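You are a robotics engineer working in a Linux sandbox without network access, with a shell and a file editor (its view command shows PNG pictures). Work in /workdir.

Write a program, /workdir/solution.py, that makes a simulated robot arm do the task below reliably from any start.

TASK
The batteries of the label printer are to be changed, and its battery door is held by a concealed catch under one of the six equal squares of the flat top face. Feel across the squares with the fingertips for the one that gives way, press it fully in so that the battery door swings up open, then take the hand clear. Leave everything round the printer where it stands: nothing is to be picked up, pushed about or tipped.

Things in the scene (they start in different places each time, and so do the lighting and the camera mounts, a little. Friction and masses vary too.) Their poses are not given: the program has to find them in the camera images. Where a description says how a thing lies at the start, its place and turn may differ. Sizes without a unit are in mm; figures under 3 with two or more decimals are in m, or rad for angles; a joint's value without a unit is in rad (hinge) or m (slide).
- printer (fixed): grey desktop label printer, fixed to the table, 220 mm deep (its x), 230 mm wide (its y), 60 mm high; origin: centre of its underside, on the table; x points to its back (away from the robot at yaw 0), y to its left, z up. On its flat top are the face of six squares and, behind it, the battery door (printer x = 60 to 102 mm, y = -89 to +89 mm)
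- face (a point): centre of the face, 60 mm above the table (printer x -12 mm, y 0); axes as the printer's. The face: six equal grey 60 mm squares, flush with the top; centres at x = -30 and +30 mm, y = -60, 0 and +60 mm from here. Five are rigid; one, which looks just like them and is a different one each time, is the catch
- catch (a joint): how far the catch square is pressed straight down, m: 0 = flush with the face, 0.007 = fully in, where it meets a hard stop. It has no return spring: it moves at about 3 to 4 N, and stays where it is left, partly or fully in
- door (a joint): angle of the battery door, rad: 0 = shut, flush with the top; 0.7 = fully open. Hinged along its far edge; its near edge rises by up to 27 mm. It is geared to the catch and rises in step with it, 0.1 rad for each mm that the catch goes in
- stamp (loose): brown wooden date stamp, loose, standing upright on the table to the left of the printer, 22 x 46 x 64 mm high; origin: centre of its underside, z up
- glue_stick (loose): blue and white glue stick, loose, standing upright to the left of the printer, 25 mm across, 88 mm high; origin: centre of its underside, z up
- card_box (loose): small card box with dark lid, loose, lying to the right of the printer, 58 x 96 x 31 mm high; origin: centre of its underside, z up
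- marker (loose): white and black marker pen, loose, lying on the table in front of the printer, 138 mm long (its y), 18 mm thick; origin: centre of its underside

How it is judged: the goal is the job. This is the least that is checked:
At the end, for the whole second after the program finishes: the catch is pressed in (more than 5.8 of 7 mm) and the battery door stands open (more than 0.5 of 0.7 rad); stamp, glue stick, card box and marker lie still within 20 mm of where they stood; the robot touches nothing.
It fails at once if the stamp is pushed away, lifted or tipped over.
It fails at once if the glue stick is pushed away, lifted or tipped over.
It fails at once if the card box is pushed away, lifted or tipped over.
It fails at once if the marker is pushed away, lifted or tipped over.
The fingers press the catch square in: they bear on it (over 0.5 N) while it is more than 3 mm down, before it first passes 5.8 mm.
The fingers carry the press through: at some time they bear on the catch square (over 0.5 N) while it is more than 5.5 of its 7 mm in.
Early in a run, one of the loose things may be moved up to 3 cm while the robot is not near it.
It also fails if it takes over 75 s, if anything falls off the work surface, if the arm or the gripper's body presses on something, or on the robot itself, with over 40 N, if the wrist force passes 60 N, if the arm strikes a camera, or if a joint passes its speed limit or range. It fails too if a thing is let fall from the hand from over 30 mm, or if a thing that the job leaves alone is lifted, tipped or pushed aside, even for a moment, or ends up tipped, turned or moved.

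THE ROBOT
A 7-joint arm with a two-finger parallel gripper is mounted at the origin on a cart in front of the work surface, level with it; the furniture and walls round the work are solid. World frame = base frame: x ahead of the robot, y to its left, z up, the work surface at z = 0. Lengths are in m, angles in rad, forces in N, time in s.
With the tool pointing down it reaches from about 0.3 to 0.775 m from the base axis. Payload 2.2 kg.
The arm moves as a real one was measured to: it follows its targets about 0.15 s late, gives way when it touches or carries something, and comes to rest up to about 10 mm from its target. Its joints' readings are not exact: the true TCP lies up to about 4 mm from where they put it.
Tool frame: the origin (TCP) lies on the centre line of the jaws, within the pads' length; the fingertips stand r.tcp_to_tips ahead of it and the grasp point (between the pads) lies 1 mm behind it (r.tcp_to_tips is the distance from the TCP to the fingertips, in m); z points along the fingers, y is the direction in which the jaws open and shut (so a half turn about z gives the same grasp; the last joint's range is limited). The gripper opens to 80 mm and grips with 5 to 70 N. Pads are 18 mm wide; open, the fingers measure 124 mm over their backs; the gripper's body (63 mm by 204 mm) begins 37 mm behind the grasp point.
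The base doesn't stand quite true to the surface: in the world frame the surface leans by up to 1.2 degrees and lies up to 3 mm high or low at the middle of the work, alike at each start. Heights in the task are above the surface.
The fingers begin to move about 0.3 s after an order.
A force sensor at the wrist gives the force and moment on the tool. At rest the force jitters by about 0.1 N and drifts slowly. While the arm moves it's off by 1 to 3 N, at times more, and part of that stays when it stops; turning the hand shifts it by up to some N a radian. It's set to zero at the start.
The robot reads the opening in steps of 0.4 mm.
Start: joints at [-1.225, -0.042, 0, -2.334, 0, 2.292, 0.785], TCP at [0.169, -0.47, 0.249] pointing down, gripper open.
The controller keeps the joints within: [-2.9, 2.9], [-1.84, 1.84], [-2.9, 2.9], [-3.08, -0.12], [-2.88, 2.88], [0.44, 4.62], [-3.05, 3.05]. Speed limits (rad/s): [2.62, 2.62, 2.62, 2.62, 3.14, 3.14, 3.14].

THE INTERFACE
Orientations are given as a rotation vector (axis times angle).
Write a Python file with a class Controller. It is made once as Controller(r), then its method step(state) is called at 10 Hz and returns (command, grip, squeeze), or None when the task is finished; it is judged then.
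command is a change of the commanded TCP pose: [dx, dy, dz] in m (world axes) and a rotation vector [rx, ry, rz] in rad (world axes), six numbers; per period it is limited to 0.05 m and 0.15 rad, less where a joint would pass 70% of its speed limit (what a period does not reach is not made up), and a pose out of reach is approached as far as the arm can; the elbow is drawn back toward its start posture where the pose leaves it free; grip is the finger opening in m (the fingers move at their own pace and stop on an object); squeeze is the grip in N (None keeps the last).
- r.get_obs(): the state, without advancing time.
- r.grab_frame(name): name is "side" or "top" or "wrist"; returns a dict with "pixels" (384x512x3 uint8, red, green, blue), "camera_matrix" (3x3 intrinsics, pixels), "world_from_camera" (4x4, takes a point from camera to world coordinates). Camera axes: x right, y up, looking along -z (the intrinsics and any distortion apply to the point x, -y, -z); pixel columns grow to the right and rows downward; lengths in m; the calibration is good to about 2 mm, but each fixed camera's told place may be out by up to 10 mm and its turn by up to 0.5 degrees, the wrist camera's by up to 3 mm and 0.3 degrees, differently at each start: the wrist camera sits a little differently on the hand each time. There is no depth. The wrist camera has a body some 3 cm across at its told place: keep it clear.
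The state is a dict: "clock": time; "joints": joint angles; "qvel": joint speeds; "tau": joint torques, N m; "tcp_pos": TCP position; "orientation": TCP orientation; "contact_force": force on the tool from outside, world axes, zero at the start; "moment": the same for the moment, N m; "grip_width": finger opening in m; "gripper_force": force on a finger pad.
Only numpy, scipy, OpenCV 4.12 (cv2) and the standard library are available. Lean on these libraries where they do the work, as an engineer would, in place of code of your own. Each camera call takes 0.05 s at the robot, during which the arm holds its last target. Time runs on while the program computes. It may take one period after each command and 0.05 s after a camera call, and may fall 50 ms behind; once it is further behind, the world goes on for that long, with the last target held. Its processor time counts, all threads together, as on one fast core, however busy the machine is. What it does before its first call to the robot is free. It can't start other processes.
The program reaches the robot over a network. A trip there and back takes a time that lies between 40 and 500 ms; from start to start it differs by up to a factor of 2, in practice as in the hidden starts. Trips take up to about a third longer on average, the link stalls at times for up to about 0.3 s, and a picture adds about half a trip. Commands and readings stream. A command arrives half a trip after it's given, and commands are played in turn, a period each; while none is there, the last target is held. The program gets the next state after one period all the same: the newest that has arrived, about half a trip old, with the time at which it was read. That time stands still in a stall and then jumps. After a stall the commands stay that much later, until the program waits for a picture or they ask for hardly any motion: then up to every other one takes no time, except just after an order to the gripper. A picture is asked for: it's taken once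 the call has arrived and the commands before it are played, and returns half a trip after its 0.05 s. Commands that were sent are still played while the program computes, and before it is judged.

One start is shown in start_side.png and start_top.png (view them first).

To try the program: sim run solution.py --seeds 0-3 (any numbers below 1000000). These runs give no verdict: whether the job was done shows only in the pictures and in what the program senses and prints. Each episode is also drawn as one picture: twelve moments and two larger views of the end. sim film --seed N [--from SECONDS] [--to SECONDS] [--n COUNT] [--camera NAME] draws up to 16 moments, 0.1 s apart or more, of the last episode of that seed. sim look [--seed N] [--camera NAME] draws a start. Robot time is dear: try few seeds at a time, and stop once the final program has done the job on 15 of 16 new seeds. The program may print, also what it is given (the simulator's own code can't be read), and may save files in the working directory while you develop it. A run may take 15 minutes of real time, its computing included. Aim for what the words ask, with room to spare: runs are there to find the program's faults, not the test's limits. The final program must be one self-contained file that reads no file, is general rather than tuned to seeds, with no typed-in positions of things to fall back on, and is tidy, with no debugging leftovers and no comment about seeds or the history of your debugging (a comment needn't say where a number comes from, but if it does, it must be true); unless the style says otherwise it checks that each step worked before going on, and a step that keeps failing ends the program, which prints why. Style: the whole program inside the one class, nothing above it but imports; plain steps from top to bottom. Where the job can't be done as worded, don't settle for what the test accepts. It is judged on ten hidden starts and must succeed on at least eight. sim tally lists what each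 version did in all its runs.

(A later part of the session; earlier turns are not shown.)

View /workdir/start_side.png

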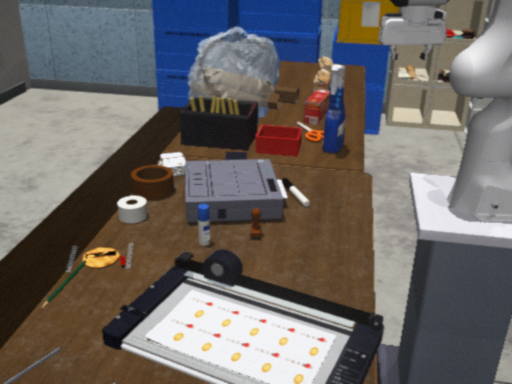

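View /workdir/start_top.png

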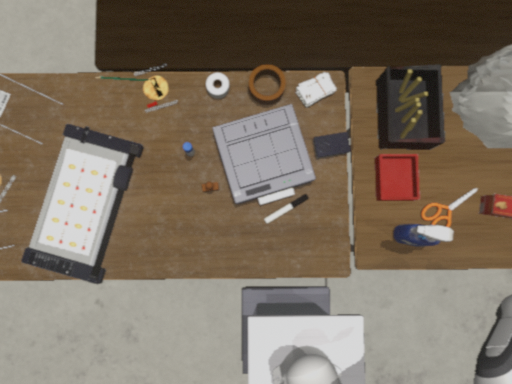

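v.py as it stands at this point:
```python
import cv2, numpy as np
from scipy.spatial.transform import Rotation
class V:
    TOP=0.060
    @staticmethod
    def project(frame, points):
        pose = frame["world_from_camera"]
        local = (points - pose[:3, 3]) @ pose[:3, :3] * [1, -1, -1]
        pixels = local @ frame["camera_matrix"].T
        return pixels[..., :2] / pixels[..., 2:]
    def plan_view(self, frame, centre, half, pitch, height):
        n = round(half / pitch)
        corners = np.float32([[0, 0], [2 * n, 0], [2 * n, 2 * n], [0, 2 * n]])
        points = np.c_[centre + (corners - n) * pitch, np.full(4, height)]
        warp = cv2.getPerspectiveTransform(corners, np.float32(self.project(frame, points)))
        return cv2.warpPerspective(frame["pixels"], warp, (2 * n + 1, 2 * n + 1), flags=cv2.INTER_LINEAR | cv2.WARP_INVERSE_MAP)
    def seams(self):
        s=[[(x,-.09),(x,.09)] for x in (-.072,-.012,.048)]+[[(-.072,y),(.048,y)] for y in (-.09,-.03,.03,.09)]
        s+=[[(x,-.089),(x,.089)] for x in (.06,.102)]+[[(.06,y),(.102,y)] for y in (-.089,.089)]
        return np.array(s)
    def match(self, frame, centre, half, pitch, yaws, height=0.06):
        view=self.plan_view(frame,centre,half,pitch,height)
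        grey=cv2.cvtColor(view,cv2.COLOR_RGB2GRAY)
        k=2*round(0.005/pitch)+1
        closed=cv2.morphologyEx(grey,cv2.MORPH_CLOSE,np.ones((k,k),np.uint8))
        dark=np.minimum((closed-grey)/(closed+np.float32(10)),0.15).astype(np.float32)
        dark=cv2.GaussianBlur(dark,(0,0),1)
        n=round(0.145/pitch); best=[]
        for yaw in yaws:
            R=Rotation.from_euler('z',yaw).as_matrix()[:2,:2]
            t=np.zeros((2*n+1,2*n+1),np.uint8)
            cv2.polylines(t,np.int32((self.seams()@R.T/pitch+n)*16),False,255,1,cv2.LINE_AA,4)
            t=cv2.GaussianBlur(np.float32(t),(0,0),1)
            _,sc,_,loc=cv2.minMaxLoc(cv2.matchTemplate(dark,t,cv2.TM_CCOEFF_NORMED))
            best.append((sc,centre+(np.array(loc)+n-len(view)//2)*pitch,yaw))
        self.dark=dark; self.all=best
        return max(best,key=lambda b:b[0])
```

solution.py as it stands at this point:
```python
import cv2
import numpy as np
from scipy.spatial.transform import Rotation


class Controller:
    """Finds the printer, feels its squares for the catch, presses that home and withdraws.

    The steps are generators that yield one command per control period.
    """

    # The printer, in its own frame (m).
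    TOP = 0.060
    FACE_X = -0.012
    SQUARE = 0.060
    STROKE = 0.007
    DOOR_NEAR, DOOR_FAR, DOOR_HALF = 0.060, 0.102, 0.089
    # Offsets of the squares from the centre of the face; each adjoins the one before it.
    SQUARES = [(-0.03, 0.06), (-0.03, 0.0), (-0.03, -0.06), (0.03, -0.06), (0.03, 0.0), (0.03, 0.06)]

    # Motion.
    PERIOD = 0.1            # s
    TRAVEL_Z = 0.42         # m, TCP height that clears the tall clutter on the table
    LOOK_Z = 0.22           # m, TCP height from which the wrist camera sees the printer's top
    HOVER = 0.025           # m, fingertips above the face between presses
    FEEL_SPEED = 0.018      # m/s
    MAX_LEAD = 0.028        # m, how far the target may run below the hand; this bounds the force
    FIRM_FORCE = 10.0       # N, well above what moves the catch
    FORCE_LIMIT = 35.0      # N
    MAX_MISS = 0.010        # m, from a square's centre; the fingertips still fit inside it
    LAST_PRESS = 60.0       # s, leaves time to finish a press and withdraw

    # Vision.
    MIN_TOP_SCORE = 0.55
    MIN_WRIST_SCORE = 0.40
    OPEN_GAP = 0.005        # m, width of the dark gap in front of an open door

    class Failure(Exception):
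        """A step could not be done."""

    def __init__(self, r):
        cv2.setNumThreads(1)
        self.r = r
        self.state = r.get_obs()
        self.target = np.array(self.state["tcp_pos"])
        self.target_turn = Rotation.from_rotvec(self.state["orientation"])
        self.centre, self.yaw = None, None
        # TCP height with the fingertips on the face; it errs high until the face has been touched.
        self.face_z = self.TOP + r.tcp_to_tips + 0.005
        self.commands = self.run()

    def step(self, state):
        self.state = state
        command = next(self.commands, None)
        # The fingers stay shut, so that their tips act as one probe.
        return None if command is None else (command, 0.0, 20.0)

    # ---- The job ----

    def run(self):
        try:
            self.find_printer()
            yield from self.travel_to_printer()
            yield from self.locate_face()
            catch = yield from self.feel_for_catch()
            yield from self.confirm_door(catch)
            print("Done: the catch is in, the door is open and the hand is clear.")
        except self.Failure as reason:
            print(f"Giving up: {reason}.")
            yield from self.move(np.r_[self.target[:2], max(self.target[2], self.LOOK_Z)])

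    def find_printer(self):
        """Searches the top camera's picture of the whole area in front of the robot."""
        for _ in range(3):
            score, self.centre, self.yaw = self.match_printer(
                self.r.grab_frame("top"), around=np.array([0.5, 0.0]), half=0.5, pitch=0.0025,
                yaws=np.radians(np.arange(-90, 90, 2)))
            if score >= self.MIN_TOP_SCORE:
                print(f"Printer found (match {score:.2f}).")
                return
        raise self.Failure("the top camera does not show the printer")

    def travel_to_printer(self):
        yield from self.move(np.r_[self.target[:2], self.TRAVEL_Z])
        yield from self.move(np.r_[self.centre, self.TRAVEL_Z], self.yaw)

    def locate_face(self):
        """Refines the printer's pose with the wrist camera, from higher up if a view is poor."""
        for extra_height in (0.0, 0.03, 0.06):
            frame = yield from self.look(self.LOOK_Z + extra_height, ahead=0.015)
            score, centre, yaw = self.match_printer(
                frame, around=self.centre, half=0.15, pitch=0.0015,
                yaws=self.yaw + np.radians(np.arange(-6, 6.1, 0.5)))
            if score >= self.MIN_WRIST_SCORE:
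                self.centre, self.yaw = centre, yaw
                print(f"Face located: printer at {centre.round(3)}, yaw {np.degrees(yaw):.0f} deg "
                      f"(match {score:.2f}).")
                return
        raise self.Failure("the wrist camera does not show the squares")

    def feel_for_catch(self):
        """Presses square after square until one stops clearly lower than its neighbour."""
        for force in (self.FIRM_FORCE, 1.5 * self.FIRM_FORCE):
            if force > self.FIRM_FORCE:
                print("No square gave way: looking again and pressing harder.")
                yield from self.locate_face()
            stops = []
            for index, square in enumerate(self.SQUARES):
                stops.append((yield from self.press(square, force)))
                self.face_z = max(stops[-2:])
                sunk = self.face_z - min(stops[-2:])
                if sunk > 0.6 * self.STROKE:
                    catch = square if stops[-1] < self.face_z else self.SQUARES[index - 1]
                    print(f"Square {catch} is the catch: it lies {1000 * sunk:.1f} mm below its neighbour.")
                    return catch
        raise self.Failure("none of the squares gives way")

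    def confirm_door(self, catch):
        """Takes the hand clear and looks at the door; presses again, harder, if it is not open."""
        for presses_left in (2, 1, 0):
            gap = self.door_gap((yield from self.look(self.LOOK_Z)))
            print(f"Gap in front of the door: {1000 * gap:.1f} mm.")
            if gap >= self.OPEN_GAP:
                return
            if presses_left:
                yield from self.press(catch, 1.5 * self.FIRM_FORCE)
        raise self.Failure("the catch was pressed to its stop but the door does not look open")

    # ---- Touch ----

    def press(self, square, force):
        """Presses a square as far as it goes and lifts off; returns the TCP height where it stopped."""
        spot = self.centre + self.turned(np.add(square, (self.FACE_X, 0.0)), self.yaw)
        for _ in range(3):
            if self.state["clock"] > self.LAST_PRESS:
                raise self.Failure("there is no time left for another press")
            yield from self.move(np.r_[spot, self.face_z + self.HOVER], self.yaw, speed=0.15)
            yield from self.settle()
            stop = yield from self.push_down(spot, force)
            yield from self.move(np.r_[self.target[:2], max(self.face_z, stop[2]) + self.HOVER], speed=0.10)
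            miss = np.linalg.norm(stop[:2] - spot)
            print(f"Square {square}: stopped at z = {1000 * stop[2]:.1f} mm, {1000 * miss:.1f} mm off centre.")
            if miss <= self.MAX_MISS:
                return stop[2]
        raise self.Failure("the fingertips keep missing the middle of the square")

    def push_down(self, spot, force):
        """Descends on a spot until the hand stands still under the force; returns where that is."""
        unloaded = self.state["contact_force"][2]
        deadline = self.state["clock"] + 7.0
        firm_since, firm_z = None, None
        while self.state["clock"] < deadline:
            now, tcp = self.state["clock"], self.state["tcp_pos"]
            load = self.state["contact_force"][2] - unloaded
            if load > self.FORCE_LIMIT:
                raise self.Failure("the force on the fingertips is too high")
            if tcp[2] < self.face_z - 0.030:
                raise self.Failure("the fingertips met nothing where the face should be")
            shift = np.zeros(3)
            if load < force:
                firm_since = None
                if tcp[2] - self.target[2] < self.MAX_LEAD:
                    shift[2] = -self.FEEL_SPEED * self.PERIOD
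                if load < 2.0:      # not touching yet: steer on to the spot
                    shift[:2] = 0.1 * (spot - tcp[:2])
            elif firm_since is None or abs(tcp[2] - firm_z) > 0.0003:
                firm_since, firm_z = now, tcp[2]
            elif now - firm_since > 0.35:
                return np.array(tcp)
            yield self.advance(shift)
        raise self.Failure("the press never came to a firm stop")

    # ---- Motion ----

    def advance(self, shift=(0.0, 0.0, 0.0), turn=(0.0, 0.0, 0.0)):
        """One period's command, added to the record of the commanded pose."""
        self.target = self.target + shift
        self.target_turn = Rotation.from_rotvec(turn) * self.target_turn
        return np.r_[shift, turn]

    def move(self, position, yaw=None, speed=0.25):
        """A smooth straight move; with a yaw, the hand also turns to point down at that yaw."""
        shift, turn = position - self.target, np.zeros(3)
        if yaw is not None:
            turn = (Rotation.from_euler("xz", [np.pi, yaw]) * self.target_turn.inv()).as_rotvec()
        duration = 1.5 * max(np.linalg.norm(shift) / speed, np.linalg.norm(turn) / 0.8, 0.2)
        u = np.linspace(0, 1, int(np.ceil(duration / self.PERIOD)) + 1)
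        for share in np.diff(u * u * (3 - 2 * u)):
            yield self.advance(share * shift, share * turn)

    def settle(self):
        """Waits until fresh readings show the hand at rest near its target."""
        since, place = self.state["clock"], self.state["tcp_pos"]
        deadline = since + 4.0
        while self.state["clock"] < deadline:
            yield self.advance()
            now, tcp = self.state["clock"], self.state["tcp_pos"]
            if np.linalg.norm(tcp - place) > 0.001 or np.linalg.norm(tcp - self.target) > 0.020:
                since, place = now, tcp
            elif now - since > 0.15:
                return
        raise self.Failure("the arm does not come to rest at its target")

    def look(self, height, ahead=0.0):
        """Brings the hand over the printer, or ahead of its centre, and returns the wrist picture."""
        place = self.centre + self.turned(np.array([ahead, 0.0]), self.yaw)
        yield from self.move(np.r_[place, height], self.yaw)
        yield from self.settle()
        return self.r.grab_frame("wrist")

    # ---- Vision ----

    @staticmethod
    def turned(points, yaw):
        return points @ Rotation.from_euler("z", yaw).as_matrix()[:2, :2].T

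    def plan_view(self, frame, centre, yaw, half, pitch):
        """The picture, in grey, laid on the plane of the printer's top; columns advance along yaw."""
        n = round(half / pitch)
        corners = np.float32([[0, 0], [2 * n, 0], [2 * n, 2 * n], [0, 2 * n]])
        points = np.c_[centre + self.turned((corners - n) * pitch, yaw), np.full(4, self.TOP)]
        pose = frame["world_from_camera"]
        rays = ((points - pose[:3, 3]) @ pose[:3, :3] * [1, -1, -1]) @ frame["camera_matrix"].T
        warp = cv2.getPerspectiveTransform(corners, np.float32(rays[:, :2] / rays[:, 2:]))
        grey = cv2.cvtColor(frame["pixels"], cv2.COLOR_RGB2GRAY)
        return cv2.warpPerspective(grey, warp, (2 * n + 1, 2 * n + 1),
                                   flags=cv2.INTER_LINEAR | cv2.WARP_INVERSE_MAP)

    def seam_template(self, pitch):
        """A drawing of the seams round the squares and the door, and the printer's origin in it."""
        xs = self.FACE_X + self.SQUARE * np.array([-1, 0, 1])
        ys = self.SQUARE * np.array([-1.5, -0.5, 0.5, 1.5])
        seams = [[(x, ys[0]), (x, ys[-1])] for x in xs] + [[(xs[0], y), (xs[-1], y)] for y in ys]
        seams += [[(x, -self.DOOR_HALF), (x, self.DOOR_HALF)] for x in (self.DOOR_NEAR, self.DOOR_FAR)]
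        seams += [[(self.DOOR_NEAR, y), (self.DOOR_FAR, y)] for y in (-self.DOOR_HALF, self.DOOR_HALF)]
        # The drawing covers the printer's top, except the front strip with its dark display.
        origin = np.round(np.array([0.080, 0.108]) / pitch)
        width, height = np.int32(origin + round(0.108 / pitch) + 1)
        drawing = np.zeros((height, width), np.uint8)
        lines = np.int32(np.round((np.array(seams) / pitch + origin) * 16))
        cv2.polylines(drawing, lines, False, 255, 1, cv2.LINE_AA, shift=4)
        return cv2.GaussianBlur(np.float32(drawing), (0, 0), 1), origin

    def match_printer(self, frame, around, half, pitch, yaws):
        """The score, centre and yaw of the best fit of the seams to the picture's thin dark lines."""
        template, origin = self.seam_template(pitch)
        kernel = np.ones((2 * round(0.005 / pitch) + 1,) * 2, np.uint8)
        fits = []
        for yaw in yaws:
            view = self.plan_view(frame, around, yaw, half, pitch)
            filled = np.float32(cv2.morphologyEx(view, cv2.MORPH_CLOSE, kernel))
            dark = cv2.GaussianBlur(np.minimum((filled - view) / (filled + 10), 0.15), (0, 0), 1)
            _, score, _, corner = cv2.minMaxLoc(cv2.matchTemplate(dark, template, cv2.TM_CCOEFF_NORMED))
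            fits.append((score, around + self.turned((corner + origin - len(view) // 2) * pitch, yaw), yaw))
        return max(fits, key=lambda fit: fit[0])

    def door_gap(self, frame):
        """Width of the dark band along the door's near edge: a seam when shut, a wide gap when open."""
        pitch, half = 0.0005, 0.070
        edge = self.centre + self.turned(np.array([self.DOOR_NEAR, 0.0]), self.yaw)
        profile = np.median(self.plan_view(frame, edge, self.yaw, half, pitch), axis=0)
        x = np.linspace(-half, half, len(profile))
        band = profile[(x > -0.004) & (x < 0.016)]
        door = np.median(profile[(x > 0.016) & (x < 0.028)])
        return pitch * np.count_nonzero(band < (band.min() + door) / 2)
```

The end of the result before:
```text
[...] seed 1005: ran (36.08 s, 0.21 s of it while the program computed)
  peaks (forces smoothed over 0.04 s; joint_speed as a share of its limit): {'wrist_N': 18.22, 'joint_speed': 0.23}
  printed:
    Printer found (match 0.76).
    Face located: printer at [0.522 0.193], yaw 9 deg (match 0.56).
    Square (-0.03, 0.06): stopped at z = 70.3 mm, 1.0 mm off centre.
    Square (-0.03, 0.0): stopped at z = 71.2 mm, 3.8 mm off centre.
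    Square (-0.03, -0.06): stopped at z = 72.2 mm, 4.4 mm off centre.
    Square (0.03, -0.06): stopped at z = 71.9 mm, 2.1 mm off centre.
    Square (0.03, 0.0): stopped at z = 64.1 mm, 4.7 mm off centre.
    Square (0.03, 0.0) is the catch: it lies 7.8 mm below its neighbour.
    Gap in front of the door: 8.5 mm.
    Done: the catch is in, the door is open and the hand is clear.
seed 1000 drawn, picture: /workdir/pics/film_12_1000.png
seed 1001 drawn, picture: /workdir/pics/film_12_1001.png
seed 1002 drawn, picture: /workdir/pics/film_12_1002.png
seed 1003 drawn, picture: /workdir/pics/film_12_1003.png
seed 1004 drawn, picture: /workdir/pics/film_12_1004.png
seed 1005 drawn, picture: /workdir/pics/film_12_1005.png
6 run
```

```bash
cd /workdir; sim run solution.py --seeds 1006-1010 | grep -v "stopped at.* [0-5]\.[0-9] mm off"
```

```text
seed 1006: ran (22.82 s, 0.28 s of it while the program computed)
  peaks (forces smoothed over 0.04 s; joint_speed as a share of its limit): {'wrist_N': 18.96, 'joint_speed': 0.2}
  printed:
    Printer found (match 0.75).
    Face located: printer at [0.513 0.249], yaw -9 deg (match 0.81).
    Square (-0.03, 0.0) is the catch: it lies 6.0 mm below its neighbour.
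    Gap in front of the door: 8.0 mm.
    Done: the catch is in, the door is open and the hand is clear.
seed 1007: ran (32.8 s, 0.26 s of it while the program computed)
  peaks (forces smoothed over 0.04 s; joint_speed as a share of its limit): {'wrist_N': 20.74, 'joint_speed': 0.19}
  printed:
    Printer found (match 0.75).
    Face located: printer at [0.552 0.198], yaw 6 deg (match 0.69).
    Square (0.03, -0.06) is the catch: it lies 7.2 mm below its neighbour.
    Gap in front of the door: 9.5 mm.
    Done: the catch is in, the door is open and the hand is clear.
seed 1008: ran (41.31 s, 0.29 s of it while the program computed)
  peaks (forces smoothed over 0.04 s; joint_speed as a share of its limit): {'wrist_N': 19.17, 'joint_speed': 0.2}
  printed:
    Printer found (match 0.74).
    Face located: printer at [0.492 0.274], yaw 38 deg (match 0.45).
    Square (0.03, 0.06) is the catch: it lies 7.5 mm below its neighbour.
    Gap in front of the door: 8.5 mm.
    Done: the catch is in, the door is open and the hand is clear.
seed 1009: ran (21.66 s, 0.32 s of it while the program computed)
  peaks (forces smoothed over 0.04 s; joint_speed as a share of its limit): {'wrist_N': 18.33, 'joint_speed': 0.21}
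  printed:
    Printer found (match 0.77).
    Face located: printer at [0.525 0.1  ], yaw -8 deg (match 0.67).
    Square (-0.03, 0.0) is the catch: it lies 5.9 mm below its neighbour.
    Gap in front of the door: 8.5 mm.
    Done: the catch is in, the door is open and the hand is clear.
seed 1010: ran (35.8 s, 0.2 s of it while the program computed)
  peaks (forces smoothed over 0.04 s; joint_speed as a share of its limit): {'wrist_N': 18.45, 'joint_speed': 0.22}
  printed:
    Printer found (match 0.74).
    Face located: printer at [0.567 0.141], yaw 19 deg (match 0.73).
    Square (0.03, 0.0) is the catch: it lies 7.8 mm below its neighbour.
    Gap in front of the door: 8.5 mm.
    Done: the catch is in, the door is open and the hand is clear.
seed 1006 drawn, picture: /workdir/pics/film_17_1006.png
seed 1007 drawn, picture: /workdir/pics/film_17_1007.png
seed 1008 drawn, picture: /workdir/pics/film_17_1008.png
seed 1009 drawn, picture: /workdir/pics/film_17_1009.png
seed 1010 drawn, picture: /workdir/pics/film_17_1010.png
5 run
```

```bash
cd /workdir; sim film --seed 1008 --from 35 --to 39.5 --n 6 --camera side; cat > t5.py <<'E'
from solution import *
import pickle,glob
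v=object.__new__(Controller)
D=[(pickle.load(open(fn,'rb'))) for fn in sorted(glob.glob('d/run_*'))]
D=[(d[1][0],d[2],d[3]) for d in D]+[(pickle.load(open('d/exp.pkl','rb'))[1][2][1],np.array([.467,.216]),.68)]
for f,c,y in D:
    o=[]
    for top in (.054,.057,.06,.063,.066,.069):
        v.TOP=top;o.append(round(v.match_printer(f,c,.15,.0015,y+np.radians(np.arange(-6,6.1,.5)))[0],2))
    v.TOP=.06
    w=[round(v.match_printer(f,c+.007,.15,p,y+np.radians(np.arange(-6,6.1,.5)))[0],2) for p in (.0015,.002,.0025)]
    bad=[round(v.match_printer(f,c+v.turned(np.array([0,.07]),y),.15,p,y+np.radians(np.arange(-6,6.1,.5)))[0],2) for p in (.0015,.002,.0025)]
    print(o,w,bad)
E
python3 t5.py
```

View /workdir/pics/film_17_1008.png

```text
picture: /workdir/pics/part_0_1008.png
[0.37, 0.43, 0.55, 0.65, 0.74, 0.69] [0.54, 0.58, 0.62] [0.39, 0.41, 0.36]
[0.4, 0.49, 0.63, 0.78, 0.82, 0.77] [0.63, 0.7, 0.72] [0.47, 0.48, 0.47]
[0.41, 0.46, 0.57, 0.72, 0.82, 0.81] [0.57, 0.64, 0.68] [0.43, 0.47, 0.47]
[0.39, 0.46, 0.61, 0.73, 0.76, 0.72] [0.61, 0.65, 0.72] [0.45, 0.45, 0.45]
[0.39, 0.48, 0.63, 0.75, 0.81, 0.72] [0.64, 0.67, 0.69] [0.39, 0.4, 0.4]
```

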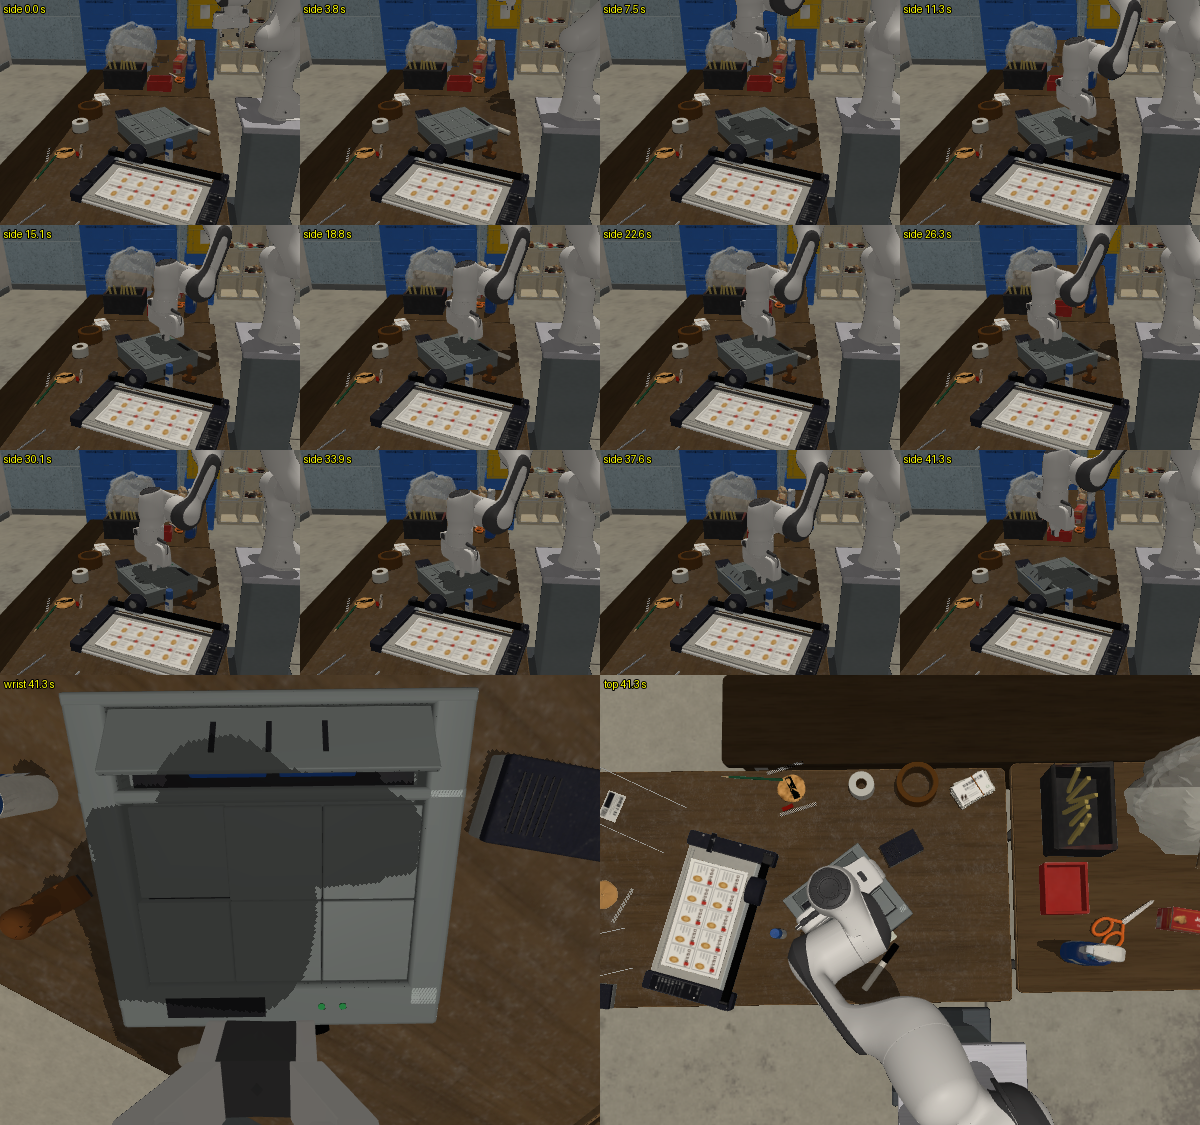

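```bash
cd /workdir; python3 - <<'E'
s=open('solution.py').read()
def rep(a,b):
    global s
    assert s.count(a)==1,a
    s=s.replace(a,b)
rep("import cv2\n","from itertools import product\n\nimport cv2\n")
rep("self.centre, self.yaw = None, None","self.centre, self.yaw, self.top_z = None, None, None")
rep("score, self.centre, self.yaw = self.match_printer(","score, self.centre, self.yaw, self.top_z = self.match_printer(")
rep("yaws=np.radians(np.arange(-90, 90, 2)))","yaws=np.radians(np.arange(-90, 90, 2)), heights=[self.TOP])")
rep("score, centre, yaw = self.match_printer(","score, centre, yaw, top_z = self.match_printer(")
rep("yaws=self.yaw + np.radians(np.arange(-6, 6.1, 0.5)))","yaws=self.yaw + np.radians(np.arange(-5, 5.1, 0.5)),\n                heights=self.TOP + np.linspace(-0.012, 0.012, 7))")
rep("self.centre, self.yaw = centre, yaw","self.centre, self.yaw, self.top_z = centre, yaw, top_z")
rep("MIN_WRIST_SCORE = 0.40","MIN_WRIST_SCORE = 0.45")
rep("def plan_view(self, frame, centre, yaw, half, pitch):","def plan_view(self, frame, centre, yaw, height, half, pitch):")
rep("laid on the plane of the printer's top;","laid on a level plane at a height;")
rep("np.full(4, self.TOP)","np.full(4, height)")
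rep("half, pitch, yaws):","half, pitch, yaws, heights):")
rep("The score, centre and yaw of the best fit of the seams to the picture's thin dark lines.","Fits the seams to the picture's thin dark lines; returns score, centre, yaw and height.")
rep("for yaw in yaws:","for yaw, height in product(yaws, heights):")
rep("self.plan_view(frame, around, yaw, half, pitch)","self.plan_view(frame, around, yaw, height, half, pitch)")
rep("            fits.append((score, around + self.turned((corner + origin - len(view) // 2) * pitch, yaw), yaw))",
"            centre = around + self.turned((corner + origin - len(view) // 2) * pitch, yaw)\n            fits.append((score, centre, yaw, height))")
rep("edge, self.yaw, half, pitch)","edge, self.yaw, self.top_z, half, pitch)")
open('solution.py','w').write(s)
E
cat > t5.py <<'E'
from solution import *
import pickle,glob,time
cv2.setNumThreads(1)
v=object.__new__(Controller)
D=[(pickle.load(open(fn,'rb'))) for fn in sorted(glob.glob('d/run_*'))]
e=pickle.load(open('d/exp.pkl','rb'))[1]
D=[(d[1],d[2],d[3]) for d in D]+[([e[2][1],e[4][1]],np.array([.467,.216]),.68)]
for f,c,y in D:
    t=time.time();sc,v.centre,v.yaw,v.top_z=v.match_printer(f[0],c+.015,.15,.0015,y+np.radians(np.arange(-5,5.1,.5)),.06+np.linspace(-.012,.012,7))
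    print(round(sc,2),(v.centre-c).round(4),v.top_z,round(time.time()-t,2),[v.door_gap(x) for x in f])
E
python3 t5.py && sim run solution.py --seeds 2000-2005 | grep -v "stopped at.* [0-5]\.[0-9] mm off"
```

View /workdir/pics/part_0_1008.png

```text
0.74 [0.0022 0.0006] 0.068 0.36 [np.float64(0.002), np.float64(0.006500000000000001)]
0.8 [ 0.     -0.0004] 0.064 0.34 [np.float64(0.002), np.float64(0.008)]
0.81 [-0.     -0.0022] 0.068 0.37 [np.float64(0.002), np.float64(0.008)]
0.74 [ 0.0018 -0.0016] 0.068 0.38 [np.float64(0.0025), np.float64(0.008)]
0.78 [0.0008 0.0016] 0.068 0.36 [np.float64(0.0025), np.float64(0.0075)]
seed 2000: ran (31.97 s, 0.52 s of it while the program computed)
  peaks (forces smoothed over 0.04 s; joint_speed as a share of its limit): {'wrist_N': 19.38, 'joint_speed': 0.21}
  printed:
    Printer found (match 0.72).
    Face located: printer at [0.473 0.169], yaw -2 deg (match 0.73).
    Square (0.03, -0.06) is the catch: it lies 7.1 mm below its neighbour.
    Gap in front of the door: 8.5 mm.
    Done: the catch is in, the door is open and the hand is clear.
seed 2001: ran (32.0 s, 0.42 s of it while the program computed)
  peaks (forces smoothed over 0.04 s; joint_speed as a share of its limit): {'wrist_N': 21.9, 'joint_speed': 0.22}
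  printed:
    Printer found (match 0.72).
    Face located: printer at [0.556 0.078], yaw 18 deg (match 0.80).
    Square (0.03, -0.06) is the catch: it lies 7.4 mm below its neighbour.
    Gap in front of the door: 7.5 mm.
    Done: the catch is in, the door is open and the hand is clear.
seed 2002: ran (40.93 s, 0.48 s of it while the program computed)
  peaks (forces smoothed over 0.04 s; joint_speed as a share of its limit): {'wrist_N': 19.03, 'joint_speed': 0.25}
  printed:
    Printer found (match 0.74).
    Face located: printer at [0.486 0.236], yaw -0 deg (match 0.82).
    Square (0.03, 0.06) is the catch: it lies 7.9 mm below its neighbour.
    Gap in front of the door: 8.0 mm.
    Done: the catch is in, the door is open and the hand is clear.
seed 2003: ran (32.16 s, 0.44 s of it while the program computed)
  peaks (forces smoothed over 0.04 s; joint_speed as a share of its limit): {'wrist_N': 18.18, 'joint_speed': 0.24}
  printed:
    Printer found (match 0.75).
    Face located: printer at [0.541 0.17 ], yaw 38 deg (match 0.83).
    Square (0.03, -0.06) is the catch: it lies 7.6 mm below its neighbour.
    Gap in front of the door: 8.5 mm.
    Done: the catch is in, the door is open and the hand is clear.
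seed 2004: ran (41.33 s, 0.51 s of it while the program computed)
  peaks (forces smoothed over 0.04 s; joint_speed as a share of its limit): {'wrist_N': 17.37, 'joint_speed': 0.21}
  printed:
    Printer found (match 0.71).
    Face located: printer at [0.575 0.094], yaw 6 deg (match 0.84).
    Square (0.03, 0.06) is the catch: it lies 8.0 mm below its neighbour.
    Gap in front of the door: 7.5 mm.
    Done: the catch is in, the door is open and the hand is clear.
seed 2005: ran (31.17 s, 0.48 s of it while the program computed)
  peaks (forces smoothed over 0.04 s; joint_speed as a share of its limit): {'wrist_N': 16.42, 'joint_speed': 0.19}
  printed:
    Printer found (match 0.76).
    Face located: printer at [0.586 0.113], yaw 7 deg (match 0.78).
    Square (0.03, -0.06) is the catch: it lies 7.3 mm below its neighbour.
    Gap in front of the door: 8.5 mm.
    Done: the catch is in, the door is open and the hand is clear.
seed 2000 drawn, picture: /workdir/pics/film_23_2000.png
seed 2001 drawn, picture: /workdir/pics/film_23_2001.png
seed 2002 drawn, picture: /workdir/pics/film_23_2002.png
seed 2003 drawn, picture: /workdir/pics/film_23_2003.png
seed 2004 drawn, picture: /workdir/pics/film_23_2004.png
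seed 2005 drawn, picture: /workdir/pics/film_23_2005.png
6 run
```

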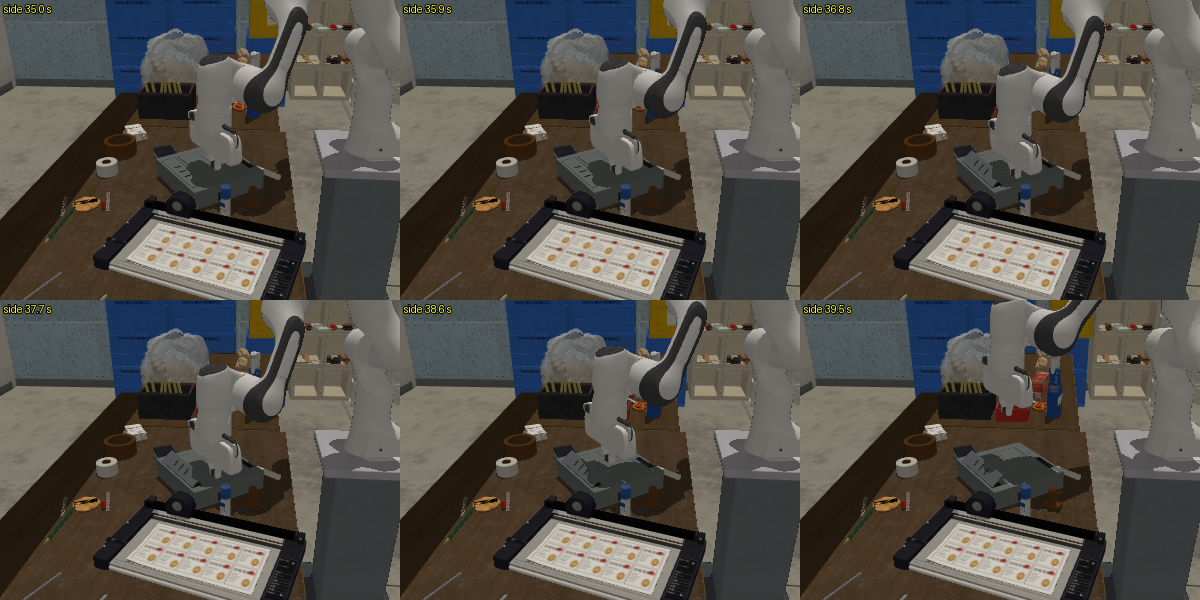

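```bash
cd /workdir; for r in 2006-2010 2011-2015; do sim run solution.py --seeds $r | grep -v "stopped at.* [0-5]\.[0-9] mm off"; done; sim tally; python3 -c "
import cv2,glob,numpy as np
fs=sorted(glob.glob('pics/film_*_20[01][0-9].png'),key=lambda f:f[-8:]);print(len(fs))
im=[cv2.resize(cv2.imread(f)[675:],(800,300),interpolation=cv2.INTER_AREA) for f in fs]
for k in (0,1): cv2.imwrite(f'm{k}.png',np.vstack([np.hstack(im[i:i+2]) for i in range(8*k,8*k+8,2)]))"
```

View /workdir/m0.png

View /workdir/m1.png

```text
seed 2006: ran (22.72 s, 0.52 s of it while the program computed)
  peaks (forces smoothed over 0.04 s; joint_speed as a share of its limit): {'wrist_N': 18.25, 'joint_speed': 0.21}
  printed:
    Printer found (match 0.75).
    Face located: printer at [0.536 0.176], yaw 16 deg (match 0.76).
    Square (-0.03, 0.0) is the catch: it lies 6.1 mm below its neighbour.
    Gap in front of the door: 5.0 mm.
    Done: the catch is in, the door is open and the hand is clear.
seed 2007: ran (26.42 s, 0.47 s of it while the program computed)
  peaks (forces smoothed over 0.04 s; joint_speed as a share of its limit): {'wrist_N': 17.43, 'joint_speed': 0.19}
  printed:
    Printer found (match 0.75).
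    Face located: printer at [0.509 0.203], yaw 20 deg (match 0.82).
    Square (-0.03, -0.06) is the catch: it lies 6.0 mm below its neighbour.
    Gap in front of the door: 9.0 mm.
    Done: the catch is in, the door is open and the hand is clear.
seed 2008: ran (22.61 s, 0.51 s of it while the program computed)
  peaks (forces smoothed over 0.04 s; joint_speed as a share of its limit): {'wrist_N': 15.59, 'joint_speed': 0.19}
  printed:
    Printer found (match 0.77).
    Face located: printer at [0.581 0.147], yaw -20 deg (match 0.72).
    Square (-0.03, 0.06) is the catch: it lies 7.9 mm below its neighbour.
    Gap in front of the door: 7.5 mm.
    Done: the catch is in, the door is open and the hand is clear.
seed 2009: ran (27.97 s, 0.52 s of it while the program computed)
  peaks (forces smoothed over 0.04 s; joint_speed as a share of its limit): {'wrist_N': 17.51, 'joint_speed': 0.19}
  printed:
    Printer found (match 0.76).
    Face located: printer at [0.579 0.202], yaw -6 deg (match 0.81).
    Square (-0.03, -0.06) is the catch: it lies 6.1 mm below its neighbour.
    Gap in front of the door: 8.0 mm.
    Done: the catch is in, the door is open and the hand is clear.
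seed 2010: ran (22.02 s, 0.51 s of it while the program computed)
  peaks (forces smoothed over 0.04 s; joint_speed as a share of its limit): {'wrist_N': 17.52, 'joint_speed': 0.2}
  printed:
    Printer found (match 0.77).
    Face located: printer at [0.557 0.098], yaw -17 deg (match 0.82).
    Square (-0.03, 0.06) is the catch: it lies 8.0 mm below its neighbour.
    Gap in front of the door: 9.0 mm.
    Done: the catch is in, the door is open and the hand is clear.
seed 2006 drawn, picture: /workdir/pics/film_28_2006.png
seed 2007 drawn, picture: /workdir/pics/film_28_2007.png
seed 2008 drawn, picture: /workdir/pics/film_28_2008.png
seed 2009 drawn, picture: /workdir/pics/film_28_2009.png
seed 2010 drawn, picture: /workdir/pics/film_28_2010.png
5 run
seed 2011: ran (22.75 s, 0.47 s of it while the program computed)
  peaks (forces smoothed over 0.04 s; joint_speed as a share of its limit): {'wrist_N': 18.77, 'joint_speed': 0.21}
  printed:
    Printer found (match 0.77).
    Face located: printer at [0.522 0.159], yaw 4 deg (match 0.81).
    Square (-0.03, 0.0) is the catch: it lies 6.0 mm below its neighbour.
    Gap in front of the door: 9.0 mm.
    Done: the catch is in, the door is open and the hand is clear.
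seed 2012: ran (31.27 s, 0.52 s of it while the program computed)
  peaks (forces smoothed over 0.04 s; joint_speed as a share of its limit): {'wrist_N': 21.11, 'joint_speed': 0.19}
  printed:
    Printer found (match 0.70).
    Face located: printer at [0.506 0.124], yaw -20 deg (match 0.83).
    Square (0.03, -0.06) is the catch: it lies 6.8 mm below its neighbour.
    Gap in front of the door: 8.0 mm.
    Done: the catch is in, the door is open and the hand is clear.
seed 2013: ran (22.12 s, 0.48 s of it while the program computed)
  peaks (forces smoothed over 0.04 s; joint_speed as a share of its limit): {'wrist_N': 22.11, 'joint_speed': 0.21}
  printed:
    Printer found (match 0.77).
    Face located: printer at [0.546 0.086], yaw 18 deg (match 0.77).
    Square (-0.03, 0.0) is the catch: it lies 6.0 mm below its neighbour.
    Gap in front of the door: 9.0 mm.
    Done: the catch is in, the door is open and the hand is clear.
seed 2014: ran (36.57 s, 0.51 s of it while the program computed)
  peaks (forces smoothed over 0.04 s; joint_speed as a share of its limit): {'wrist_N': 18.76, 'joint_speed': 0.23}
  printed:
    Printer found (match 0.77).
    Face located: printer at [0.547 0.179], yaw -13 deg (match 0.81).
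    Square (0.03, 0.0) is the catch: it lies 8.0 mm below its neighbour.
    Gap in front of the door: 8.0 mm.
    Done: the catch is in, the door is open and the hand is clear.
seed 2015: ran (30.56 s, 0.45 s of it while the program computed)
  peaks (forces smoothed over 0.04 s; joint_speed as a share of its limit): {'wrist_N': 16.91, 'joint_speed': 0.22}
  printed:
    Printer found (match 0.76).
    Face located: printer at [0.563 0.081], yaw 18 deg (match 0.83).
    Square (0.03, -0.06) is the catch: it lies 7.2 mm below its neighbour.
    Gap in front of the door: 9.5 mm.
    Done: the catch is in, the door is open and the hand is clear.
seed 2011 drawn, picture: /workdir/pics/film_33_2011.png
seed 2012 drawn, picture: /workdir/pics/film_33_2012.png
seed 2013 drawn, picture: /workdir/pics/film_33_2013.png
seed 2014 drawn, picture: /workdir/pics/film_33_2014.png
seed 2015 drawn, picture: /workdir/pics/film_33_2015.png
5 run
version 1, g.py: 1 runs, on seeds 1; peak wrist force 0 N, highest fall 0 mm, largest shift of a thing to be left alone 0 mm
version 2, g.py: 1 runs, on seeds 1; peak wrist force 17 N, highest fall 0 mm, largest shift of a thing to be left alone 0 mm
version 3, g.py: 4 runs, on seeds 20-23; peak wrist force 21 N, highest fall 0 mm, largest shift of a thing to be left alone 0 mm
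version 4, solution.py: 11 runs, on seeds 1000-1010; peak wrist force 22 N, highest fall 0 mm, largest shift of a thing to be left alone 0 mm
version 5, solution.py as it stands: 16 runs, on seeds 2000-2015; peak wrist force 22 N, highest fall 0 mm, largest shift of a thing to be left alone 0 mm
16
```

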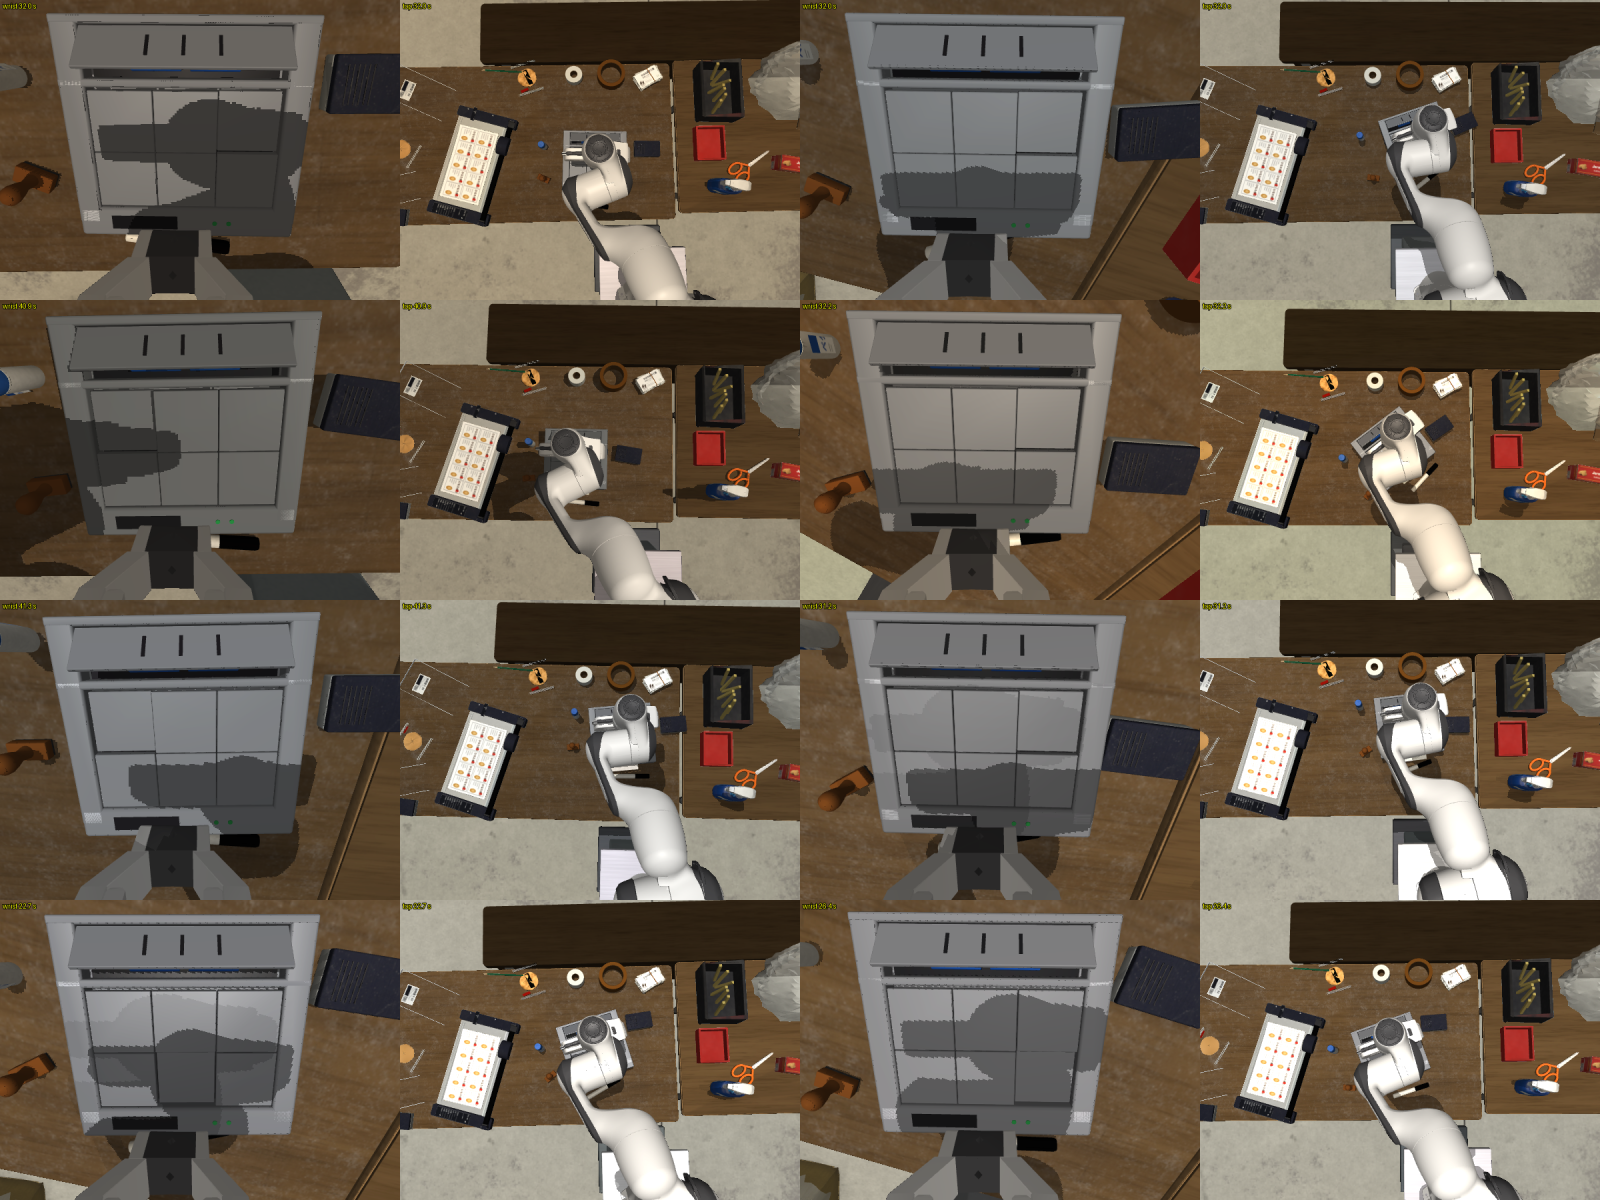

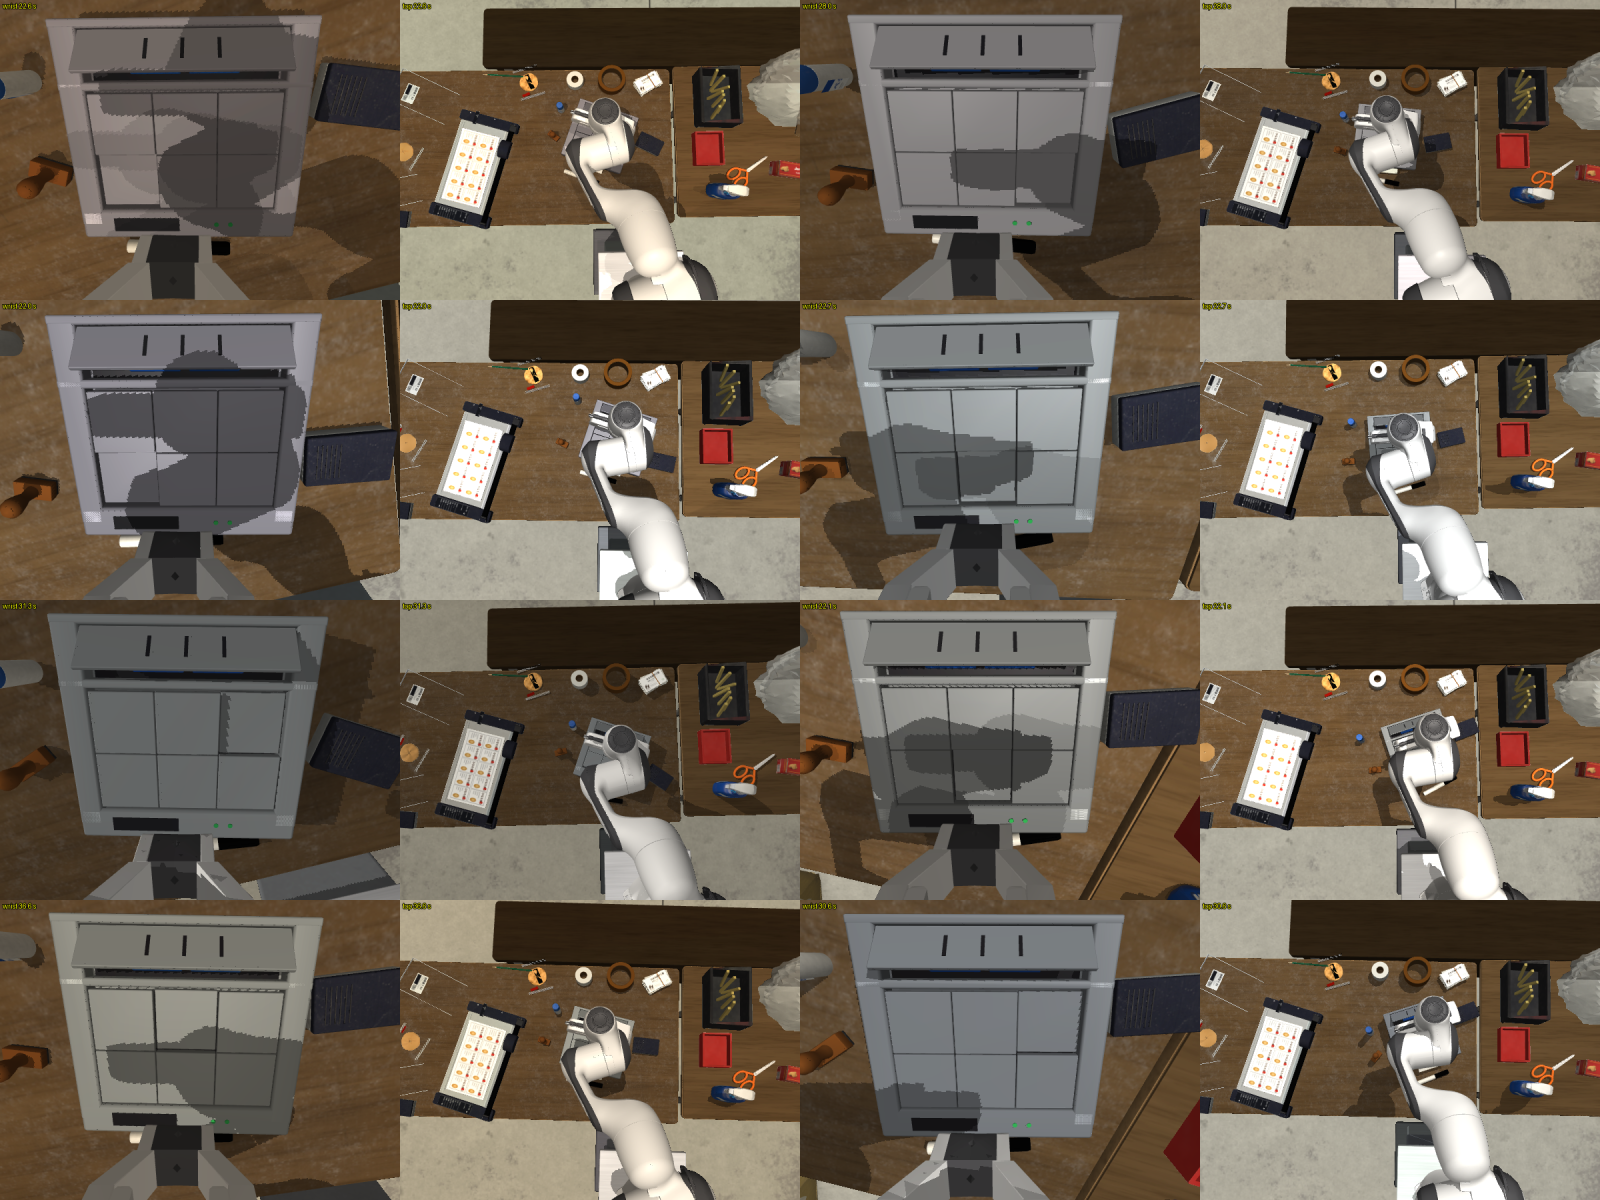

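```bash
cd /workdir; rm -rf g.py v.py wrap.py t.py t?.py m*.png d __pycache__; sed -n 1,135p solution.py; ls; sim tally | tail -1
```

```text
from itertools import product

import cv2
import numpy as np
from scipy.spatial.transform import Rotation


class Controller:
    """Finds the printer, feels its squares for the catch, presses that home and withdraws.

    The steps are generators that yield one command per control period.
    """

    # The printer, in its own frame (m).
    TOP = 0.060
    FACE_X = -0.012
    SQUARE = 0.060
    STROKE = 0.007
    DOOR_NEAR, DOOR_FAR, DOOR_HALF = 0.060, 0.102, 0.089
    # Offsets of the squares from the centre of the face; each adjoins the one before it.
    SQUARES = [(-0.03, 0.06), (-0.03, 0.0), (-0.03, -0.06), (0.03, -0.06), (0.03, 0.0), (0.03, 0.06)]

    # Motion.
    PERIOD = 0.1            # s
    TRAVEL_Z = 0.42         # m, TCP height that clears the tall clutter on the table
    LOOK_Z = 0.22           # m, TCP height from which the wrist camera sees the printer's top
    HOVER = 0.025           # m, fingertips above the face between presses
    FEEL_SPEED = 0.018      # m/s
    MAX_LEAD = 0.028        # m, how far the target may run below the hand; this bounds the force
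    FIRM_FORCE = 10.0       # N, well above what moves the catch
    FORCE_LIMIT = 35.0      # N
    MAX_MISS = 0.010        # m, from a square's centre; the fingertips still fit inside it
    LAST_PRESS = 60.0       # s, leaves time to finish a press and withdraw

    # Vision.
    MIN_TOP_SCORE = 0.55
    MIN_WRIST_SCORE = 0.45
    OPEN_GAP = 0.005        # m, width of the dark gap in front of an open door

    class Failure(Exception):
        """A step could not be done."""

    def __init__(self, r):
        cv2.setNumThreads(1)
        self.r = r
        self.state = r.get_obs()
        self.target = np.array(self.state["tcp_pos"])
        self.target_turn = Rotation.from_rotvec(self.state["orientation"])
        self.centre, self.yaw, self.top_z = None, None, None
        # TCP height with the fingertips on the face; it errs high until the face has been touched.
        self.face_z = self.TOP + r.tcp_to_tips + 0.005
        self.commands = self.run()

    def step(self, state):
        self.state = state
        command = next(self.commands, None)
        # The fingers stay shut, so that their tips act as one probe.
        return None if command is None else (command, 0.0, 20.0)

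    # ---- The job ----

    def run(self):
        try:
            self.find_printer()
            yield from self.travel_to_printer()
            yield from self.locate_face()
            catch = yield from self.feel_for_catch()
            yield from self.confirm_door(catch)
            print("Done: the catch is in, the door is open and the hand is clear.")
        except self.Failure as reason:
            print(f"Giving up: {reason}.")
            yield from self.move(np.r_[self.target[:2], max(self.target[2], self.LOOK_Z)])

    def find_printer(self):
        """Searches the top camera's picture of the whole area in front of the robot."""
        for _ in range(3):
            score, self.centre, self.yaw, self.top_z = self.match_printer(
                self.r.grab_frame("top"), around=np.array([0.5, 0.0]), half=0.5, pitch=0.0025,
                yaws=np.radians(np.arange(-90, 90, 2)), heights=[self.TOP])
            if score >= self.MIN_TOP_SCORE:
                print(f"Printer found (match {score:.2f}).")
                return
        raise self.Failure("the top camera does not show the printer")

    def travel_to_printer(self):
        yield from self.move(np.r_[self.target[:2], self.TRAVEL_Z])
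        yield from self.move(np.r_[self.centre, self.TRAVEL_Z], self.yaw)

    def locate_face(self):
        """Refines the printer's pose with the wrist camera, from higher up if a view is poor."""
        for extra_height in (0.0, 0.03, 0.06):
            frame = yield from self.look(self.LOOK_Z + extra_height, ahead=0.015)
            score, centre, yaw, top_z = self.match_printer(
                frame, around=self.centre, half=0.15, pitch=0.0015,
                yaws=self.yaw + np.radians(np.arange(-5, 5.1, 0.5)),
                heights=self.TOP + np.linspace(-0.012, 0.012, 7))
            if score >= self.MIN_WRIST_SCORE:
                self.centre, self.yaw, self.top_z = centre, yaw, top_z
                print(f"Face located: printer at {centre.round(3)}, yaw {np.degrees(yaw):.0f} deg "
                      f"(match {score:.2f}).")
                return
        raise self.Failure("the wrist camera does not show the squares")

    def feel_for_catch(self):
        """Presses square after square until one stops clearly lower than its neighbour."""
        for force in (self.FIRM_FORCE, 1.5 * self.FIRM_FORCE):
            if force > self.FIRM_FORCE:
                print("No square gave way: looking again and pressing harder.")
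                yield from self.locate_face()
            stops = []
            for index, square in enumerate(self.SQUARES):
                stops.append((yield from self.press(square, force)))
                self.face_z = max(stops[-2:])
                sunk = self.face_z - min(stops[-2:])
                if sunk > 0.6 * self.STROKE:
                    catch = square if stops[-1] < self.face_z else self.SQUARES[index - 1]
                    print(f"Square {catch} is the catch: it lies {1000 * sunk:.1f} mm below its neighbour.")
                    return catch
        raise self.Failure("none of the squares gives way")

    def confirm_door(self, catch):
        """Takes the hand clear and looks at the door; presses again, harder, if it is not open."""
        for presses_left in (2, 1, 0):
            gap = self.door_gap((yield from self.look(self.LOOK_Z)))
            print(f"Gap in front of the door: {1000 * gap:.1f} mm.")
            if gap >= self.OPEN_GAP:
                return
            if presses_left:
                yield from self.press(catch, 1.5 * self.FIRM_FORCE)
        raise self.Failure("the catch was pressed to its stop but the door does not look open")

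    # ---- Touch ----

    def press(self, square, force):
        """Presses a square as far as it goes and lifts off; returns the TCP height where it stopped."""
pics
solution.py
start_side.png
start_top.png
version 5, solution.py as it stands: 16 runs, on seeds 2000-2015; peak wrist force 22 N, highest fall 0 mm, largest shift of a thing to be left alone 0 mm
```

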